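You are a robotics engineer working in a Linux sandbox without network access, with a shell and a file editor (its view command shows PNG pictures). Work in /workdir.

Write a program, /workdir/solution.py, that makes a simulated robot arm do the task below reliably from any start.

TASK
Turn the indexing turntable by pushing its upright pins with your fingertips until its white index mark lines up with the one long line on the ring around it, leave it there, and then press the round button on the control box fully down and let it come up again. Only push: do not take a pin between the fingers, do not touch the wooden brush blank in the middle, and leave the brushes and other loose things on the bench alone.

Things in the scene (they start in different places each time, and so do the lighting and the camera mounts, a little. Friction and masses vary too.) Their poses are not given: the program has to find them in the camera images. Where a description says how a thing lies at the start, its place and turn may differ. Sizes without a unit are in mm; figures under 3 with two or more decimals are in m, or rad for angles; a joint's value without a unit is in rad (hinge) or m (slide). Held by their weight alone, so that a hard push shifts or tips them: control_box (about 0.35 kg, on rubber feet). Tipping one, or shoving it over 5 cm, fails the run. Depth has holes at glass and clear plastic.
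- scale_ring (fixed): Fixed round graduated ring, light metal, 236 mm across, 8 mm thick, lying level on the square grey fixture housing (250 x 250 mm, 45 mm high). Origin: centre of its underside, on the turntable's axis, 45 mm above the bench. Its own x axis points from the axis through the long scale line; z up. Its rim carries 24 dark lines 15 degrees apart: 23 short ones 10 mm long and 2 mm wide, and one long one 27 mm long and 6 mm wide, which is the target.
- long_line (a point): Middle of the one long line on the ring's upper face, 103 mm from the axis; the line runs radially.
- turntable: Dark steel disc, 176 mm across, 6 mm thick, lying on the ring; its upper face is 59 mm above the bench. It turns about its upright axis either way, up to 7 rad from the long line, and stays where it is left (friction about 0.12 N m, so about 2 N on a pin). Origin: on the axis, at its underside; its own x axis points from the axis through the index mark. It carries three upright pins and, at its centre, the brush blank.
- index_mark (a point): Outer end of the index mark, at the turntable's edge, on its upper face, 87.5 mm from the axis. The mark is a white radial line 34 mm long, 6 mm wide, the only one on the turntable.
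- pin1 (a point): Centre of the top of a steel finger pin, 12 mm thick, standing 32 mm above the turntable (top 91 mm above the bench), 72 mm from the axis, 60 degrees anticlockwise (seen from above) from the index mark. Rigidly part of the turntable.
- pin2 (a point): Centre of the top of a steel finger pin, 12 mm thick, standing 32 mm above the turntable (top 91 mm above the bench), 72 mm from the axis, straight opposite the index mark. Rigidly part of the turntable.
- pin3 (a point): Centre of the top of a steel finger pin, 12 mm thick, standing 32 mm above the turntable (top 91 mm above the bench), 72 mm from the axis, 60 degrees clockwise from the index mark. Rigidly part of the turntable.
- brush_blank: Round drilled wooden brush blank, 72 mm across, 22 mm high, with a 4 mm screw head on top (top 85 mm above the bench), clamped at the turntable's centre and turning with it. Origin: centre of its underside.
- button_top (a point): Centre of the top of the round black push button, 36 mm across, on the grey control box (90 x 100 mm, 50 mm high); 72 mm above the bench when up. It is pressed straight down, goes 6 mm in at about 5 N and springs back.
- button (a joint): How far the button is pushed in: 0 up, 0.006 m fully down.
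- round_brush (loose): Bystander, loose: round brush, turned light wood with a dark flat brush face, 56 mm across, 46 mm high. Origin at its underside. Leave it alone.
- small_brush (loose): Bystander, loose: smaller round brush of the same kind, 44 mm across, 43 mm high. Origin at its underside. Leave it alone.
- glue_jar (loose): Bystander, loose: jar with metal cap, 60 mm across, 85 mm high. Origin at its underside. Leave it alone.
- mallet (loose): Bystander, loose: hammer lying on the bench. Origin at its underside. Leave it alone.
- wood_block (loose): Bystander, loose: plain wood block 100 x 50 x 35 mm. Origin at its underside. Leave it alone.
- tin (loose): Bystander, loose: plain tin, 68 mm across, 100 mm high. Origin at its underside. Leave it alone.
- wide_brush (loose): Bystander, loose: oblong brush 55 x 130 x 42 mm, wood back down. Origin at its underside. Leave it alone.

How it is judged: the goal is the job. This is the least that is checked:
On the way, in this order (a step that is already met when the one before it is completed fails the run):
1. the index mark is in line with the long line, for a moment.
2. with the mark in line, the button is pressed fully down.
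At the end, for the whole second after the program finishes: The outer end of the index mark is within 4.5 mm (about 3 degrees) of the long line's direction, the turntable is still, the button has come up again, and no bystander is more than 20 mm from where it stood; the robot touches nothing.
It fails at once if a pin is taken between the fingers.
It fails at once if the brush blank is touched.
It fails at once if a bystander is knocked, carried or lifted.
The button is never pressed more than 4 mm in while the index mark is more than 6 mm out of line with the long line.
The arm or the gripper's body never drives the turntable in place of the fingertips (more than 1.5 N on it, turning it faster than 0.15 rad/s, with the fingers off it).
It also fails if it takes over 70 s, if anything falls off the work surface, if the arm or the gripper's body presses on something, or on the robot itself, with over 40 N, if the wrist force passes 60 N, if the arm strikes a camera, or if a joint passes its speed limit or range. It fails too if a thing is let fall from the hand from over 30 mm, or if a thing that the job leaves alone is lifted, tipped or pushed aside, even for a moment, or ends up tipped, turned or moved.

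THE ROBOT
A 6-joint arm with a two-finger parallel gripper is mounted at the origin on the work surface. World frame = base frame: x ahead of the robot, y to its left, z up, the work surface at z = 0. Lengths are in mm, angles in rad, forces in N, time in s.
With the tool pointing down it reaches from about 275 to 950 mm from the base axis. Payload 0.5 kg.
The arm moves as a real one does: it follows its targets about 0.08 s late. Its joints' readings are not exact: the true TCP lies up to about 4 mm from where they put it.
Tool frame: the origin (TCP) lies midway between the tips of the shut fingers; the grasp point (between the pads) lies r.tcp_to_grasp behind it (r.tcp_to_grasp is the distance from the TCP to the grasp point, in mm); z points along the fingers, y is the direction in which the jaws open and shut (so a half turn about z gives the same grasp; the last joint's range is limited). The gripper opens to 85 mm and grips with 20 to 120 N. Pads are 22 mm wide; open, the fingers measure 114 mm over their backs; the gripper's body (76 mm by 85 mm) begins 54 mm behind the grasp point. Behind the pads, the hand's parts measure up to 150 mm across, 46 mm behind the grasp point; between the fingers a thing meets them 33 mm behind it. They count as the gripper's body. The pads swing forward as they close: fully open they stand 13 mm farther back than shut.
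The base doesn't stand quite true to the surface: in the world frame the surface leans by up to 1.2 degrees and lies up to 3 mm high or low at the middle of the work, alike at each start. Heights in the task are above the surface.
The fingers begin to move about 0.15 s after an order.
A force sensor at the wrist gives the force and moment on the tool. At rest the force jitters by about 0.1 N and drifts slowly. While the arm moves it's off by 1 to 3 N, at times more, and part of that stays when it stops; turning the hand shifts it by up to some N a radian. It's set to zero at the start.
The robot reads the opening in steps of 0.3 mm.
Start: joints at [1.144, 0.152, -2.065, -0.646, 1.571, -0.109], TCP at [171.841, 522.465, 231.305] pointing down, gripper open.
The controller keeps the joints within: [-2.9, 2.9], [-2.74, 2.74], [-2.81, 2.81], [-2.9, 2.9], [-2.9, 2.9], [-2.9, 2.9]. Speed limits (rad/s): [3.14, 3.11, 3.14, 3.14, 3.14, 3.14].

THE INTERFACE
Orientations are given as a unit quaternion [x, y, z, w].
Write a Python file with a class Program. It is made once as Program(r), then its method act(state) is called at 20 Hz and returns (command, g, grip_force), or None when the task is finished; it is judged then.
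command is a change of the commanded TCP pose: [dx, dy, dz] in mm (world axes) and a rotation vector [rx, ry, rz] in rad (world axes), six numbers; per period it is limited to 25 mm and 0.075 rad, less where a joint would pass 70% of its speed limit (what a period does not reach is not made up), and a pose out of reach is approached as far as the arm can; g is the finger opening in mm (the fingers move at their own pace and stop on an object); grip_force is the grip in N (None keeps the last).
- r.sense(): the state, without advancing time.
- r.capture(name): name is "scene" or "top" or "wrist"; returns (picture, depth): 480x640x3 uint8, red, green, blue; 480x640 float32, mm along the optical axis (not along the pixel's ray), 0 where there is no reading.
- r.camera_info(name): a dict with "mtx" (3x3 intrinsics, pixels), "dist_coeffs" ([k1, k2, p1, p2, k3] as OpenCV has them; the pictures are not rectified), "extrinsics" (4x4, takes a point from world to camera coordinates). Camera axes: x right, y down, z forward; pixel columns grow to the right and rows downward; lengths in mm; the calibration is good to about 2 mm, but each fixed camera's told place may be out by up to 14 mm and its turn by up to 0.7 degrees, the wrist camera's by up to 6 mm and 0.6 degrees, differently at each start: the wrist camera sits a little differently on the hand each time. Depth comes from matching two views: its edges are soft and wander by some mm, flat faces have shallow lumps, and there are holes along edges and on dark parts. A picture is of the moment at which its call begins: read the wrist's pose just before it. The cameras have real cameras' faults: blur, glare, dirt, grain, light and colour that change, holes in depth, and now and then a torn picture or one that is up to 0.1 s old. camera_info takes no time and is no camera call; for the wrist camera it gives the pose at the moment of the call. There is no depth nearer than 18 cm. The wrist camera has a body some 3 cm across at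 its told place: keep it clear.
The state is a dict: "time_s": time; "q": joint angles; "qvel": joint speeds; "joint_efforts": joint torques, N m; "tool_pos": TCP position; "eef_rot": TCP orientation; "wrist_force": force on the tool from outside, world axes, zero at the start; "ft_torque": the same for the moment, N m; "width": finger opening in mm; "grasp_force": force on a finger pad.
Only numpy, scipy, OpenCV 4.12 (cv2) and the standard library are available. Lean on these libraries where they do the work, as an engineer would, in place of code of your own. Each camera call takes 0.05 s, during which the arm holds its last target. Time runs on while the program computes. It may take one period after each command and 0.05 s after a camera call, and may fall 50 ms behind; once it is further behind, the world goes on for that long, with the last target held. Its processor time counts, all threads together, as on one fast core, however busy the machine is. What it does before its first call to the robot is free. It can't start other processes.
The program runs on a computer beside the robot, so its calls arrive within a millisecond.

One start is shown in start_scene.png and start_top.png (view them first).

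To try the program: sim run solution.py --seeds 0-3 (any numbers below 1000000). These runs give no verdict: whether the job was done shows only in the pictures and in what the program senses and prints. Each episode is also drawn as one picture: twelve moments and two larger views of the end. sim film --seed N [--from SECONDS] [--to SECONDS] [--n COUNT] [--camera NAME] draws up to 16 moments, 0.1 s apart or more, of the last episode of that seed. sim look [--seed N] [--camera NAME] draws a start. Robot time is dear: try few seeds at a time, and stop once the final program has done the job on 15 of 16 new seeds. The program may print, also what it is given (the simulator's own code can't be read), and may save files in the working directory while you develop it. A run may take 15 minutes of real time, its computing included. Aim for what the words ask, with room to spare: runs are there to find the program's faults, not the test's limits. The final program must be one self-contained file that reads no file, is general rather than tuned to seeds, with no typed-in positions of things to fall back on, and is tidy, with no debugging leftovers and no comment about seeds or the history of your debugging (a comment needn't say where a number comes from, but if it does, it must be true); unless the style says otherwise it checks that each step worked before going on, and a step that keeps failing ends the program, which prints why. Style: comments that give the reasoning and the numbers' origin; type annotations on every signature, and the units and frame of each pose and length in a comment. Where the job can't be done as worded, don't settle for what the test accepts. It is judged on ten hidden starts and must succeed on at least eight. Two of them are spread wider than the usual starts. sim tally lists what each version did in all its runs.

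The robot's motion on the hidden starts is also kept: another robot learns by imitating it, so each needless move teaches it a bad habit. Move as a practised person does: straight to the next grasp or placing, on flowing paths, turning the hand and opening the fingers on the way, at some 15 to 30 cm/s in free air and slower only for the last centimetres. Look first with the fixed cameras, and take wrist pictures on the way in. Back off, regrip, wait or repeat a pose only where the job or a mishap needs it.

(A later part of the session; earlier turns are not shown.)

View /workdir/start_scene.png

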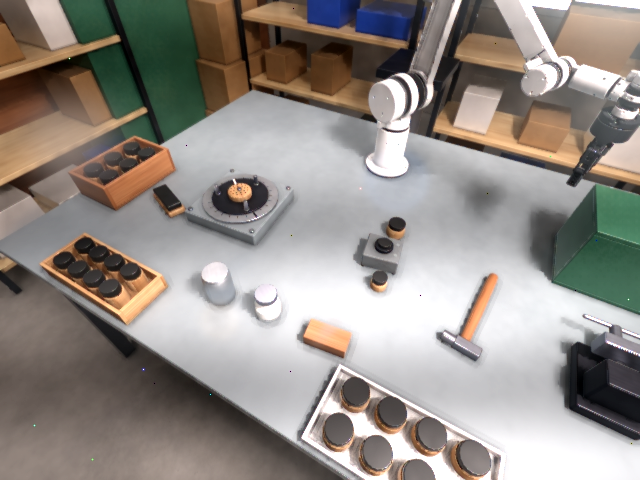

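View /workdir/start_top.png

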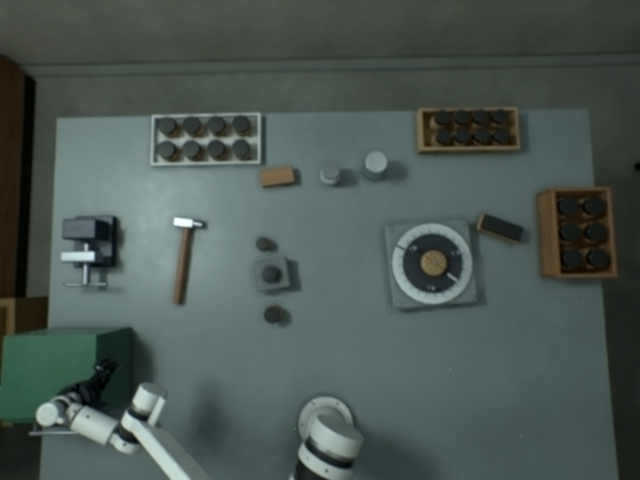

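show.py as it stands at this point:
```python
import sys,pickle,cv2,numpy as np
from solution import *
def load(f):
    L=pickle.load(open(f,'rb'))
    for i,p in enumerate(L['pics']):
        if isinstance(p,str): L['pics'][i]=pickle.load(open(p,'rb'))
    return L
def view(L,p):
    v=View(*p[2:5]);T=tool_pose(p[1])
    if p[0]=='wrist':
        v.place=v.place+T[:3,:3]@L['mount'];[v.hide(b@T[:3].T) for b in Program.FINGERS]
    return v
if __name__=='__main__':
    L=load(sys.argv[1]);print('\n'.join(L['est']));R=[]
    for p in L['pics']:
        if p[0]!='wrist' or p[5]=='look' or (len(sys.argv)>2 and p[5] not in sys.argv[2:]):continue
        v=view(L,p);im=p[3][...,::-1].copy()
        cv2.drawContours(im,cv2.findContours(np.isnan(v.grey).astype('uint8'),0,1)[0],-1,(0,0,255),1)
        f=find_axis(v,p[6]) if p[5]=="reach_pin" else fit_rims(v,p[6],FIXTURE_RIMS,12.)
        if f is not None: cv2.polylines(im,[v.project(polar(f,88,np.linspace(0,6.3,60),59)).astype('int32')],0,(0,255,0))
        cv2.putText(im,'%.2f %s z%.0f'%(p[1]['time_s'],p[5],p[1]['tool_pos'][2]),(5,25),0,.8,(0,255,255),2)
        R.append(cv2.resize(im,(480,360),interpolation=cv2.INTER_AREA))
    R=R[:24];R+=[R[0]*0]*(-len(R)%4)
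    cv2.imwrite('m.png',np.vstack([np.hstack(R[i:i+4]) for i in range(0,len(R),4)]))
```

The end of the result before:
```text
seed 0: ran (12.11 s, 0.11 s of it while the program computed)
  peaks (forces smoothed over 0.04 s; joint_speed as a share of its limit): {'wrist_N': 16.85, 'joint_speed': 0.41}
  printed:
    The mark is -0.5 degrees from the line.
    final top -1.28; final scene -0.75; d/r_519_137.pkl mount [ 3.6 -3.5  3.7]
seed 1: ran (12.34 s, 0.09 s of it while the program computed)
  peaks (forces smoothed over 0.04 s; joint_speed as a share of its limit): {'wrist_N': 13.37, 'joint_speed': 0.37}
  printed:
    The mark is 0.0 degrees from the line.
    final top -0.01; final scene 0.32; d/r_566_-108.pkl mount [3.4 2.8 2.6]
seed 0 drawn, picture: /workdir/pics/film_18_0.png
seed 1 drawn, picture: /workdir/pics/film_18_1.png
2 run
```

```bash
cd /workdir; cat > tr.py <<'E'
from show import *
np.set_printoptions(precision=1,suppress=True)
L=pickle.load(open(sys.argv[1],'rb'));S=L['st']
for a,b in zip(S,S[1:]):
    if len(sys.argv)>2 and b[1] not in sys.argv[2:]:continue
    s=b[0];print('%.2f'%s['time_s'],b[1][:9],s['tool_pos'],'cz %.1f'%b[2][2],'v%.0f'%(np.linalg.norm(s['tool_pos']-a[0]['tool_pos'])/(s['time_s']-a[0]['time_s'])),s['wrist_force'],'%.2f'%s['q'][5])
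E
python3 - <<'E'
s=open('show.py').read()
s=s.replace("        cv2.putText","""        if p[5]=='reach_button' and (f:=find_button(v,p[7])) is not None: cv2.polylines(im,[v.project(polar(f,18,np.linspace(0,6.3,60),72)).astype('int32')],0,(0,255,0))
        cv2.putText""")
open('show.py','w').write(s)
E
python3 tr.py d/r_519_137.pkl; python3 tr.py d/r_566_-108.pkl press;  python3 show.py d/r_566_-108.pkl lift_off reach_button end; cp m.png m2.png; python3 show.py d/r_519_137.pkl sweep lift_off reach_button end
```

View /workdir/m.png

View /workdir/m2.png

```text
0.26 reach_pin [171.6 522.  230.6] cz 230.6 v0 [-0.   0.3  0. ] -0.11
0.31 reach_pin [171.8 521.9 230.6] cz 230.6 v5 [-0.8  0.6  0.3] -0.12
0.36 reach_pin [173.4 520.8 230.5] cz 230.6 v38 [-1.1  1.5  0.6] -0.14
0.41 reach_pin [176.3 517.9 230.2] cz 230.6 v83 [-1.6  0.6  0.4] -0.18
0.46 reach_pin [180.6 513.3 230. ] cz 230.6 v126 [-0.8  0.8  0.3] -0.23
0.51 reach_pin [186.3 507.2 229.9] cz 230.6 v166 [-1.6  1.2 -0.2] -0.28
0.56 reach_pin [193.3 499.8 229.9] cz 230.6 v204 [-1.9  1.7 -0.9] -0.34
0.61 reach_pin [201.6 491.  230. ] cz 230.6 v241 [-2.3  1.   0.1] -0.40
0.66 reach_pin [210.9 481.2 230.1] cz 230.6 v269 [-1.7  0.8  0.1] -0.46
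0.71 reach_pin [220.5 470.9 230.3] cz 230.6 v282 [-2.6 -0.3  0.4] -0.53
0.76 reach_pin [230.3 460.6 230.4] cz 230.6 v284 [-3.4 -1.1  1.1] -0.59
0.81 reach_pin [240.  450.3 230.5] cz 230.6 v283 [-2.8 -0.3 -0.3] -0.66
0.86 reach_pin [249.7 440.1 230.6] cz 230.6 v282 [-1.1 -1.3 -0.1] -0.72
0.91 reach_pin [259.4 429.9 230.6] cz 230.6 v281 [-2.  -0.5 -1. ] -0.79
0.96 reach_pin [269.1 419.7 230.6] cz 230.6 v281 [-3.  -0.8 -0.2] -0.85
1.01 reach_pin [278.7 409.5 230.7] cz 230.6 v281 [-1.4  0.4 -0.5] -0.92
1.06 reach_pin [288.4 399.3 230.7] cz 230.6 v281 [-2.5  0.7 -0.1] -0.98
1.11 reach_pin [298.  389.1 230.7] cz 230.6 v281 [-2.2  0.3 -0.1] -1.05
1.16 reach_pin [307.7 379.  230.7] cz 230.6 v280 [-2.1  0.  -0.2] -1.11
1.21 reach_pin [317.3 368.8 230.7] cz 230.6 v280 [-1.7  0.9 -0.5] -1.17
1.26 reach_pin [327.  358.7 230.8] cz 230.6 v280 [-3.3 -0.2 -0.2] -1.23
1.31 reach_pin [336.6 348.5 230.8] cz 230.6 v280 [-4.4  0.1 -0.6] -1.29
1.36 reach_pin [346.3 338.3 230.8] cz 230.6 v280 [-3.   1.3 -1.1] -1.36
1.41 reach_pin [355.9 328.1 230.8] cz 230.6 v280 [-3.   0.6 -0.6] -1.42
1.46 reach_pin [365.2 317.7 230.8] cz 230.6 v280 [-3.  -0.7 -0.8] -1.47
1.56 reach_pin [379.1 301.  230.8] cz 230.6 v217 [-5.3  1.4  0.1] -1.56
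1.61 reach_pin [387.  291.5 230.8] cz 230.6 v247 [-4.8  2.   0.8] -1.62
1.66 reach_pin [398.7 278.7 231. ] cz 227.1 v347 [-2.7 -1.4  0.8] -1.69
1.76 reach_pin [416.6 260.2 231. ] cz 223.2 v258 [-4.5  1.3 -0.1] -1.77
1.81 reach_pin [424.3 250.3 229.6] cz 217.6 v252 [-4.4  0.3 -0.3] -1.83
1.86 reach_pin [433.2 238.6 226.9] cz 204.2 v300 [-2.4 -3.2 -0.1] -1.88
1.96 reach_pin [445.  224.3 219.7] cz 197.4 v198 [-4.4 -0.9 -0.3] -1.94
2.01 reach_pin [451.9 218.2 215.6] cz 190.6 v203 [-3.  -1.4  1.7] -1.97
2.06 reach_pin [458.1 210.9 207.9] cz 172.6 v246 [-2.7 -1.8  0.7] -2.00
2.16 reach_pin [462.3 201.9 192.2] cz 163.6 v185 [-5.4 -0.7 -0.6] -2.02
2.21 reach_pin [466.8 199.  185.9] cz 154.6 v167 [-4.9 -1.4  2. ] -2.03
2.26 reach_pin [470.2 195.6 175.4] cz 145.6 v229 [-2.6 -1.3  1.2] -2.04
2.31 reach_pin [471.  193.  163.7] cz 136.6 v240 [-3.8 -0.8  0.4] -2.05
2.36 reach_pin [471.5 191.4 153.3] cz 127.6 v211 [-4.1 -1.2 -0.8] -2.05
2.41 reach_pin [472.2 190.5 144.1] cz 118.6 v186 [-3.2 -1.4 -0.4] -2.05
2.46 reach_pin [472.8 190.1 135.3] cz 110.2 v176 [-3.9 -1.3 -0.4] -2.05
2.51 reach_pin [473.2 189.9 126.6] cz 102.8 v175 [-4.4 -1.9 -0.7] -2.05
2.56 reach_pin [473.4 189.7 117.9] cz 96.4 v174 [-3.8 -1.3  0.3] -2.05
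2.61 reach_pin [473.2 189.6 109.6] cz 90.9 v166 [-3.9 -1.6 -0.7] -2.05
2.66 reach_pin [473.  189.5 102.2] cz 86.3 v148 [-3.7 -1.2 -0.4] -2.05
2.71 reach_pin [472.9 189.4  95.9] cz 82.6 v126 [-4.  -0.9 -0.9] -2.05
2.76 sweep [472.9 189.4  90.7] cz 79.7 v104 [-3.3 -0.5 -1. ] -2.05
2.81 sweep [473.  189.4  86.4] cz 77.5 v85 [-3.6 -1.3 -0.4] -2.05
2.86 sweep [473.2 189.4  83. ] cz 75.9 v69 [-3.9 -1.6 -0.1] -2.05
2.91 sweep [473.3 189.4  80.1] cz 74.9 v59 [-3.5 -1.6 -0.2] -2.04
2.96 sweep [473.  189.3  77.3] cz 74.2 v56 [-3.8 -1.   0.3] -2.02
3.01 sweep [472.9 189.3  74.9] cz 73.8 v47 [-4.9 -2.  -0.2] -1.99
3.06 sweep [474.3 189.7  73.7] cz 73.6 v39 [-3.8 -1.4  0.2] -1.95
3.11 sweep [477.2 190.8  73.4] cz 73.5 v62 [-3.  -0.3 -0.3] -1.91
3.16 sweep [480.9 192.5  73.8] cz 73.4 v82 [-3.8 -0.9 -0.5] -1.86
3.21 sweep [484.5 194.4  73.9] cz 73.4 v82 [-3.7 -1.3 -0.1] -1.80
3.26 sweep [487.8 196.2  73.5] cz 73.4 v76 [-5.1 -0.7  0.9] -1.74
3.31 sweep [491.7 198.   73.4] cz 73.4 v86 [-5.8 -0.6  2.2] -1.68
3.36 sweep [496.  199.7  73.4] cz 73.4 v91 [-6.  -0.3  1.3] -1.61
3.41 sweep [500.4 201.2  73.4] cz 73.4 v94 [-6.2  0.8  2.2] -1.55
3.46 sweep [504.9 202.4  73.5] cz 73.4 v93 [-4.8  1.   1.9] -1.48
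3.51 sweep [509.2 203.5  73.5] cz 73.4 v89 [-3.9 -1.8  1.6] -1.42
3.56 sweep [513.3 204.5  73.4] cz 73.4 v84 [-3.8 -3.7  1. ] -1.35
3.61 sweep [517.2 205.2  73.2] cz 73.4 v81 [-4.8 -1.7  0.7] -1.29
3.66 sweep [521.5 205.4  73.2] cz 73.4 v86 [-5.1 -2.2  1.7] -1.23
3.71 sweep [526.  205.2  73.2] cz 73.4 v89 [-4.4 -2.5  2.6] -1.17
3.76 sweep [530.5 204.6  73.3] cz 73.4 v90 [-3.6 -1.2  3.1] -1.10
3.81 sweep [534.9 203.7  73.4] cz 73.4 v90 [-3.2 -0.7  1.9] -1.04
3.86 sweep [539.3 202.6  73.5] cz 73.4 v90 [-3.   0.1  2.3] -0.98
3.91 sweep [543.5 201.1  73.5] cz 73.4 v90 [-2.1  0.7  1.8] -0.92
3.96 sweep [547.7 199.4  73.6] cz 73.4 v90 [-2.5  1.4  2. ] -0.86
4.01 sweep [551.7 197.4  73.7] cz 73.4 v90 [-1.9  2.   2. ] -0.80
4.06 sweep [555.6 195.2  73.8] cz 73.4 v90 [-1.2  1.   3. ] -0.74
4.11 sweep [559.4 192.7  73.8] cz 73.4 v90 [-0.3  1.4  2.3] -0.68
4.16 sweep [562.9 189.9  73.9] cz 73.4 v90 [-0.1 -0.1  1.3] -0.62
4.21 sweep [566.3 187.   74. ] cz 73.4 v90 [1.  1.5 2.1] -0.57
4.26 sweep [569.5 183.8  74. ] cz 73.4 v90 [1.1 1.2 2.1] -0.51
4.31 sweep [572.4 180.4  74.1] cz 73.4 v90 [1.4 2.  0.8] -0.45
4.36 sweep [575.1 176.8  74.2] cz 73.4 v90 [1.7 1.8 0.4] -0.39
4.41 sweep [577.6 173.   74.2] cz 73.4 v90 [1.7 2.6 1.2] -0.33
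4.46 sweep [579.8 169.1  74.3] cz 73.4 v90 [3.5 2.1 0.1] -0.27
4.51 sweep [581.7 165.   74.3] cz 73.4 v90 [3.7 1.4 0.1] -0.22
4.56 sweep [583.4 160.9  74.4] cz 73.4 v90 [ 4.4  2.1 -0.3] -0.16
4.61 sweep [584.8 156.6  74.4] cz 73.4 v90 [4.4 1.1 0.4] -0.10
4.66 sweep [585.9 152.2  74.4] cz 73.4 v90 [ 4.2 -0.3  0.6] -0.04
4.71 sweep [587.  147.9  74.3] cz 73.4 v89 [ 0.  -0.7  2.5] 0.01
4.76 sweep [587.9 143.6  74.3] cz 73.4 v87 [-0.6 -0.5  1.1] 0.07
4.81 sweep [588.6 139.3  74. ] cz 73.4 v88 [ 0.7 -0.7  2.5] 0.13
4.86 sweep [588.7 134.8  73.5] cz 73.4 v90 [ 3.  -1.   2.9] 0.19
4.91 sweep [588.6 130.3  72.9] cz 73.4 v91 [ 3.9 -0.9  3.2] 0.25
4.96 sweep [588.  125.9  72.5] cz 73.4 v90 [ 3.7 -1.1  3.5] 0.30
5.01 sweep [587.1 121.5  72.4] cz 73.4 v90 [ 4.3 -2.   3.1] 0.36
5.06 sweep [585.9 117.3  72.5] cz 73.4 v87 [ 3.7 -2.6  1.7] 0.42
5.16 sweep [583.4 111.1  72.3] cz 73.4 v67 [ 3.6 -3.9  0.2] 0.49
5.21 sweep [582.5 108.6  72.4] cz 73.4 v53 [ 5.5 -3.  -0.6] 0.53
5.26 sweep [580.7 105.2  72.3] cz 73.4 v76 [ 4.8 -4.1  1.5] 0.59
5.36 sweep [577.7 100.5  72.3] cz 73.4 v55 [ 4.2 -4.   1.4] 0.64
5.41 sweep [576.9  99.   72.3] cz 73.4 v36 [ 4.  -3.  -0.8] 0.67
5.46 sweep [575.6  97.3  72.2] cz 73.4 v41 [ 3.5 -4.7  1.5] 0.70
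5.56 sweep [574.   95.3  72.2] cz 73.4 v26 [ 4.4 -4.3  0.8] 0.73
5.61 sweep [573.3  94.4  72.3] cz 73.4 v23 [ 4.6 -4.2 -0.7] 0.75
5.66 sweep [572.3  93.3  72.2] cz 73.4 v29 [ 4.3 -4.6 -0.2] 0.76
5.76 sweep [570.9  91.9  72.3] cz 73.4 v21 [ 4.3 -5.1 -1.8] 0.78
5.81 sweep [570.4  91.3  72.5] cz 73.4 v16 [ 4.2 -4.1 -2. ] 0.79
5.86 sweep [569.8  90.7  72.7] cz 73.4 v16 [ 3.6 -4.6 -1.9] 0.80
5.91 sweep [569.5  90.3  72.9] cz 73.4 v12 [ 3.4 -4.4 -1.7] 0.80
5.96 sweep [569.4  90.1  73.2] cz 73.4 v8 [ 3.4 -4.1 -1.9] 0.81
6.01 lift_off [569.5  89.9  73.4] cz 75.2 v6 [ 3.2 -4.  -1.6] 0.81
6.06 lift_off [569.6  89.8  73.7] cz 86.5 v5 [ 3.4 -4.1 -2.1] 0.81
6.16 lift_off [569.9  89.5  75.6] cz 94.0 v20 [ 3.9 -5.5 -1.3] 0.80
6.21 lift_off [567.9  89.4  78.2] cz 103.0 v66 [ 2.3 -6.1 -2.5] 0.79
6.26 lift_off [567.1  89.3  85. ] cz 119.6 v135 [ 1.2 -6.7 -0.8] 0.78
6.36 lift_off [570.1  89.5 102.6] cz 126.1 v179 [ 3.  -6.2  0.5] 0.77
6.41 lift_off [569.5  89.4 110. ] cz 131.3 v148 [ 2.2 -5.9 -1.3] 0.76
6.46 lift_off [569.8  89.5 119.5] cz 139.9 v191 [ 2.3 -6.2 -0.3] 0.76
6.56 lift_off [572.2  89.6 133.6] cz 142.4 v143 [ 2.1 -6.8  0.8] 0.76
6.61 lift_off [571.3  89.5 136.4] cz 144.2 v59 [ 2.3 -6.  -0.6] 0.76
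6.66 lift_off [571.1  89.6 139.9] cz 146.7 v70 [ 3.2 -5.9  0.1] 0.76
6.76 lift_off [572.3  90.4 144.9] cz 147.5 v52 [ 2.7 -6.   0.6] 0.76
6.81 lift_off [572.   90.7 145.7] cz 148.0 v16 [ 2.6 -5.9 -0.2] 0.76
6.86 lift_off [571.8  90.6 146.5] cz 148.2 v17 [ 2.5 -5.9  0.2] 0.76
6.91 lift_off [571.9  89.8 147.4] cz 148.4 v25 [ 2.  -4.5  0.4] 0.75
6.96 reach_but [572.4  86.2 148. ] cz 148.4 v72 [ 2.1 -4.9  0.3] 0.74
7.06 reach_but [574.   75.7 148.8] cz 148.5 v107 [ 2.4 -5.2  0.4] 0.73
7.11 reach_but [574.8  69.9 149. ] cz 148.5 v117 [ 2.2 -3.8  0.4] 0.71
7.16 reach_but [575.9  60.5 149.2] cz 148.5 v189 [ 3.  -3.6  1.6] 0.70
7.21 reach_but [577.   48.5 149.2] cz 148.5 v241 [ 2.3 -5.   0.4] 0.68
7.26 reach_but [577.9  35.  149.2] cz 148.5 v271 [ 2.2 -4.9 -0.6] 0.65
7.31 reach_but [579.   20.9 149.5] cz 148.5 v283 [ 2.8 -5.5 -0.1] 0.63
7.36 reach_but [580.4   6.7 150.4] cz 148.5 v286 [ 3.  -6.   0.4] 0.61
7.41 reach_but [582.   -7.5 151.7] cz 148.5 v286 [ 2.  -5.   0.7] 0.58
7.46 reach_but [583.7 -21.6 152.7] cz 148.5 v284 [ 2.3 -4.7  0.5] 0.56
7.51 reach_but [585.1 -35.6 153.1] cz 148.5 v282 [ 2.2 -5.5 -0.1] 0.54
7.56 reach_but [586.5 -49.6 153.2] cz 148.5 v281 [ 3.1 -5.4 -0.3] 0.51
7.61 reach_but [587.8 -63.5 153.1] cz 148.5 v280 [ 2.4 -5.9 -0.7] 0.49
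7.71 reach_but [590.1 -85.6 152.8] cz 148.5 v222 [ 2.4 -3.   0.1] 0.46
7.76 reach_but [590.9 -97.6 152.5] cz 148.5 v240 [ 1.8 -3.7  0.6] 0.43
7.81 reach_but [ 592.5 -114.2  152.5] cz 149.6 v334 [ 3.3 -5.9 -0.5] 0.41
7.91 reach_but [ 595.3 -137.5  152.4] cz 149.7 v235 [ 2.5 -3.5  0.9] 0.38
7.96 reach_but [ 596.  -147.2  152.1] cz 149.7 v193 [ 2.  -5.2 -0.5] 0.36
8.01 reach_but [ 597.9 -158.4  152.6] cz 149.9 v228 [ 2.2 -7.5 -0.1] 0.34
8.11 reach_but [ 600.7 -171.9  152.5] cz 148.2 v138 [ 2.9 -5.2  0.5] 0.33
8.16 reach_but [ 601.  -177.3  151.8] cz 144.5 v109 [ 1.7 -5.9  0. ] 0.32
8.21 reach_but [ 602.1 -183.6  151.1] cz 129.8 v128 [ 1.9 -6.1  1.5] 0.31
8.31 reach_but [ 602.8 -190.1  145.5] cz 120.8 v86 [ 2.2 -5.7  0.8] 0.30
8.36 reach_but [ 604.6 -193.1  140.4] cz 112.5 v124 [ 2.3 -7.4  2.2] 0.30
8.41 reach_but [ 605.9 -196.   131.2] cz 105.3 v194 [ 2.6 -6.7  0.8] 0.29
8.46 reach_but [ 606.4 -197.6  121.1] cz 99.1 v206 [ 2.3 -6.2  0.1] 0.29
8.51 reach_but [ 606.4 -198.3  111.9] cz 93.8 v184 [ 2.4 -5.  -0.6] 0.29
8.56 reach_but [ 606.2 -198.5  104.2] cz 89.4 v153 [ 2.7 -6.5 -0.5] 0.29
8.61 reach_but [ 606.1 -198.6   98.1] cz 85.8 v123 [ 2.6 -6.8 -1.1] 0.29
8.66 reach_but [ 605.8 -198.5   93.1] cz 83.1 v100 [ 2.7 -7.  -0.9] 0.29
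8.71 reach_but [ 605.4 -198.4   89. ] cz 81.0 v82 [ 2.7 -6.6  0.3] 0.29
8.76 reach_but [ 605.1 -198.3   85.8] cz 79.5 v64 [ 3.4 -5.6 -0.1] 0.29
8.81 reach_but [ 604.9 -198.3   83.4] cz 78.6 v49 [ 2.8 -5.9 -0.4] 0.29
8.86 press [ 604.8 -198.2   81.6] cz 78.0 v36 [ 2.4 -6.  -0.7] 0.29
8.91 press [ 604.7 -198.2   80.4] cz 77.4 v24 [ 2.5 -6.2  0. ] 0.29
8.96 press [ 604.6 -198.3   79.6] cz 76.8 v15 [ 2.6 -6.2  0. ] 0.29
9.01 press [ 604.6 -198.3   79.1] cz 76.2 v10 [ 2.6 -6.   0.3] 0.29
9.06 press [ 604.6 -198.3   78.6] cz 75.6 v10 [ 2.3 -6.1  0.2] 0.29
9.11 press [ 604.6 -198.3   78.1] cz 75.0 v12 [ 2.3 -6.1  0.2] 0.29
9.16 press [ 604.5 -198.3   77.4] cz 74.4 v14 [ 2.8 -5.9  0.2] 0.29
9.21 press [ 604.4 -198.3   76.6] cz 73.8 v16 [ 2.3 -6.4 -0.1] 0.29
9.26 press [ 604.3 -198.2   75.8] cz 73.2 v16 [ 2.5 -6.   0.2] 0.29
9.31 press [ 604.2 -198.2   75.1] cz 72.6 v15 [ 2.6 -6.3  0.1] 0.29
9.36 press [ 604.2 -198.2   74.3] cz 72.0 v14 [ 2.7 -5.7  0.1] 0.29
9.41 press [ 604.2 -198.2   73.7] cz 71.4 v13 [ 2.5 -5.9  0.4] 0.29
9.46 press [ 604.1 -198.2   73. ] cz 70.8 v13 [ 2.4 -5.9  1.1] 0.29
9.51 press [ 604.2 -198.2   72.5] cz 70.2 v10 [ 1.5 -5.3  1.5] 0.29
9.56 press [ 604.2 -198.2   72. ] cz 69.6 v11 [ 1.4 -5.   2. ] 0.29
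9.61 press [ 604.2 -198.2   71.4] cz 69.0 v11 [ 1.7 -5.4  2.6] 0.29
9.66 press [ 604.2 -198.2   70.9] cz 68.4 v11 [ 1.4 -5.5  2.7] 0.29
9.71 press [ 604.3 -198.2   70.3] cz 67.8 v12 [ 1.1 -5.1  2.8] 0.29
9.76 press [ 604.3 -198.2   69.7] cz 67.2 v12 [ 1.1 -5.1  3.4] 0.29
9.81 press [ 604.3 -198.2   69.1] cz 66.6 v12 [ 0.8 -5.1  3.7] 0.29
9.86 press [ 604.3 -198.2   68.5] cz 66.0 v12 [ 0.3 -5.   4. ] 0.29
9.91 press [ 604.3 -198.2   67.9] cz 65.4 v12 [ 0.4 -4.8  4.3] 0.29
9.96 press [ 604.3 -198.2   67.3] cz 64.8 v12 [ 0.3 -4.8  4.7] 0.29
10.01 press [ 604.4 -198.3   66.8] cz 64.2 v9 [-3.1 -3.1 11.1] 0.29
10.06 press [ 604.7 -198.4   66.8] cz 66.0 v6 [-4.3 -2.2 14.6] 0.29
10.11 press [ 604.9 -198.4   66.8] cz 69.8 v4 [-5.2 -2.3 15.2] 0.29
10.16 press [ 604.9 -198.4   66.8] cz 75.4 v0 [-5.  -2.3 15. ] 0.29
10.21 press [ 604.5 -198.3   67.1] cz 82.2 v9 [ 4.3 -6.4  3.6] 0.29
10.26 press [ 603.8 -198.    69.1] cz 88.0 v44 [ 4.6 -7.   2.1] 0.29
10.31 press [ 602.5 -197.4   73.2] cz 92.9 v86 [ 3.4 -6.9  0.2] 0.29
10.36 press [ 601.4 -197.    78.9] cz 96.9 v117 [ 2.6 -6.6 -0.6] 0.29
10.41 press [ 601.3 -196.9   85.6] cz 100.0 v133 [ 1.9 -5.6  0.7] 0.29
10.46 press [ 601.4 -196.9   91.6] cz 102.5 v120 [ 2.6 -5.7 -0.1] 0.29
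10.51 press [ 601.8 -197.1   96.5] cz 104.2 v100 [ 2.6 -6.4  0.7] 0.29
10.56 press [ 602.4 -197.4  100.4] cz 105.4 v78 [ 2.8 -6.   0.6] 0.29
10.61 press [ 602.9 -197.6  103. ] cz 106.2 v54 [ 2.7 -6.5  0.2] 0.29
10.66 end [ 603.2 -197.8  104.7] cz 106.2 v34 [ 3.1 -6.4  0.5] 0.29
9.09 press [621.1 301.2  80.3] cz 76.6 v29 [-3.4  0.  -0.3] 0.46
9.14 press [621.  301.2  79.3] cz 76.0 v22 [-3.2  0.3  0.1] 0.46
9.19 press [620.9 301.2  78.5] cz 75.4 v15 [-3.1  0.1  0.2] 0.46
9.24 press [620.8 301.3  77.9] cz 74.8 v11 [-3.3  0.3  0.2] 0.46
9.29 press [620.8 301.3  77.4] cz 74.2 v11 [-3.3  0.6  0.1] 0.46
9.34 press [620.7 301.3  76.7] cz 73.6 v13 [-3.5  0.   0.1] 0.46
9.39 press [620.6 301.3  76. ] cz 73.0 v15 [-3.5  0.2 -0.1] 0.46
9.44 press [620.5 301.3  75.2] cz 72.4 v16 [-3.5  0.2  0.2] 0.46
9.49 press [620.4 301.2  74.4] cz 71.8 v16 [-3.3  0.4 -0.2] 0.46
9.54 press [620.4 301.2  73.7] cz 71.2 v15 [-3.2  0.3  0. ] 0.46
9.59 press [620.3 301.2  73. ] cz 70.6 v14 [-3.3  0.3  0.2] 0.46
9.64 press [620.3 301.2  72.3] cz 70.0 v13 [-3.2  0.  -0. ] 0.46
9.69 press [620.3 301.2  71.7] cz 69.4 v13 [-2.9  0.2  0.2] 0.46
9.74 press [620.3 301.2  71.2] cz 68.8 v10 [-4.2 -0.4  2. ] 0.46
9.79 press [620.4 301.2  70.7] cz 68.2 v10 [-4.7 -0.7  2.2] 0.46
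9.84 press [620.4 301.2  70.1] cz 67.6 v11 [-5.  -0.8  2.6] 0.46
9.89 press [620.4 301.2  69.6] cz 67.0 v12 [-4.6 -0.8  2.7] 0.46
9.94 press [620.4 301.2  69. ] cz 66.4 v12 [-5.  -0.5  2.8] 0.46
9.99 press [620.4 301.2  68.4] cz 65.8 v12 [-5.3 -0.8  3. ] 0.46
10.04 press [620.4 301.2  67.8] cz 65.2 v12 [-5.  -1.1  3.6] 0.46
10.09 press [620.4 301.2  67.2] cz 64.6 v12 [-5.1 -0.9  3.9] 0.46
10.14 press [620.4 301.2  66.6] cz 64.0 v12 [-5.3 -1.4  4.4] 0.46
10.19 press [620.5 301.2  66. ] cz 63.4 v12 [-5.6 -0.9  4.8] 0.46
10.24 press [620.5 301.2  65.5] cz 62.8 v11 [-6.8 -1.8  8. ] 0.46
10.29 press [620.8 301.4  65.4] cz 64.7 v7 [-8.2 -2.3 11.7] 0.46
10.34 press [621.  301.4  65.4] cz 68.5 v4 [-8.7 -2.  12.2] 0.46
10.39 press [621.  301.4  65.4] cz 74.1 v0 [-9.  -2.1 12. ] 0.46
10.44 press [620.8 301.3  65.6] cz 80.9 v8 [-1.1  0.9  4.3] 0.46
10.49 press [620.  301.   67.5] cz 86.7 v41 [-0.5  0.8  2.4] 0.46
10.54 press [618.7 300.6  71.5] cz 91.6 v84 [-2.5  0.1  0. ] 0.46
10.59 press [617.7 300.2  77.3] cz 95.6 v117 [-2.7  0.1 -0.5] 0.46
10.64 press [617.6 300.1  83.9] cz 98.8 v134 [-3.  -0.4 -0.1] 0.46
10.69 press [617.6 300.1  89.9] cz 101.2 v120 [-3.5 -0.6  0.4] 0.46
10.74 press [617.9 300.2  94.9] cz 103.0 v99 [-3.3  0.3  0.2] 0.46
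10.79 press [618.5 300.5  98.8] cz 104.2 v78 [-3.5  0.7  0.4] 0.46
10.84 press [619.  300.6 101.5] cz 105.0 v56 [-3.6  0.5  0.6] 0.46
2.54 reach_pin None -> -144.4 False
2.54 reach_pin [ 565.5 -107.3   -0.9] -> [ 565.5 -107.3   -0.9] False
2.74 reach_pin -143.36 -> -143.36 False
2.74 reach_pin [ 5.655e+02 -1.082e+02 -4.000e-01] -> [ 565.5 -107.8   -0.6] True
2.94 reach_pin -155.0 -> -149.18 False
2.94 reach_pin [ 571.9 -121.9   -0.9] -> [ 565.5 -108.2   -0.9] True
3.14 reach_pin -144.26 -> -144.26 True
3.14 reach_pin [ 565.  -108.1   -0.6] -> [ 565.5 -108.2   -0.6] True
5.29 sweep -2.82 -> -2.82 False
5.49 sweep -2.48 -> -2.65 True
5.69 sweep -2.25 -> -2.48 True
5.89 sweep -2.13 -> -2.25 True
6.39 lift_off -0.29 -> -0.29 False
6.59 lift_off 0.39 -> 0.05 True
7.94 reach_button [ 6.204e+02  3.002e+02 -5.000e-01] -> [ 6.204e+02  3.002e+02 -5.000e-01] False
8.14 reach_button [619.8 299.2  -0.8] -> [ 6.201e+02  2.997e+02 -6.000e-01] True
8.34 reach_button [620.3 300.7  -0.9] -> [620.3 300.2  -0.8] True
8.54 reach_button [620.  301.5  -1. ] -> [620.  300.7  -0.9] True
1.66 reach_pin None -> 45.27 False
1.66 reach_pin [517.4 137.   -3.2] -> [517.4 137.   -3.2] False
1.86 reach_pin 45.7 -> 45.7 False
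1.86 reach_pin [519.3 136.5  -2.6] -> [518.3 136.8  -2.9] True
2.06 reach_pin 45.51 -> 45.61 True
2.06 reach_pin [519.9 136.3  -2.6] -> [519.3 136.5  -2.6] True
5.06 sweep -43.98 -> -43.98 False
5.26 sweep -43.4 -> -43.69 True
5.46 sweep -43.4 -> -43.4 True
5.66 sweep -40.21 -> -43.4 True
6.06 lift_off None -> 0.0 False
6.26 lift_off None -> 0.0 False
6.46 lift_off None -> 0.0 False
6.66 lift_off -0.81 -> -0.81 False
6.96 lift_off -0.14 -> -0.47 True
7.61 reach_button [ 6.034e+02 -1.952e+02 -5.000e-01] -> [ 6.034e+02 -1.952e+02 -5.000e-01] False
7.81 reach_button [ 6.039e+02 -1.972e+02 -1.000e-01] -> [ 6.037e+02 -1.962e+02 -3.000e-01] True
8.01 reach_button [ 6.038e+02 -1.986e+02  2.000e-01] -> [ 6.038e+02 -1.972e+02 -1.000e-01] True
8.21 reach_button [ 6.047e+02 -2.022e+02  5.000e-01] -> [ 6.039e+02 -1.986e+02  2.000e-01] True
```

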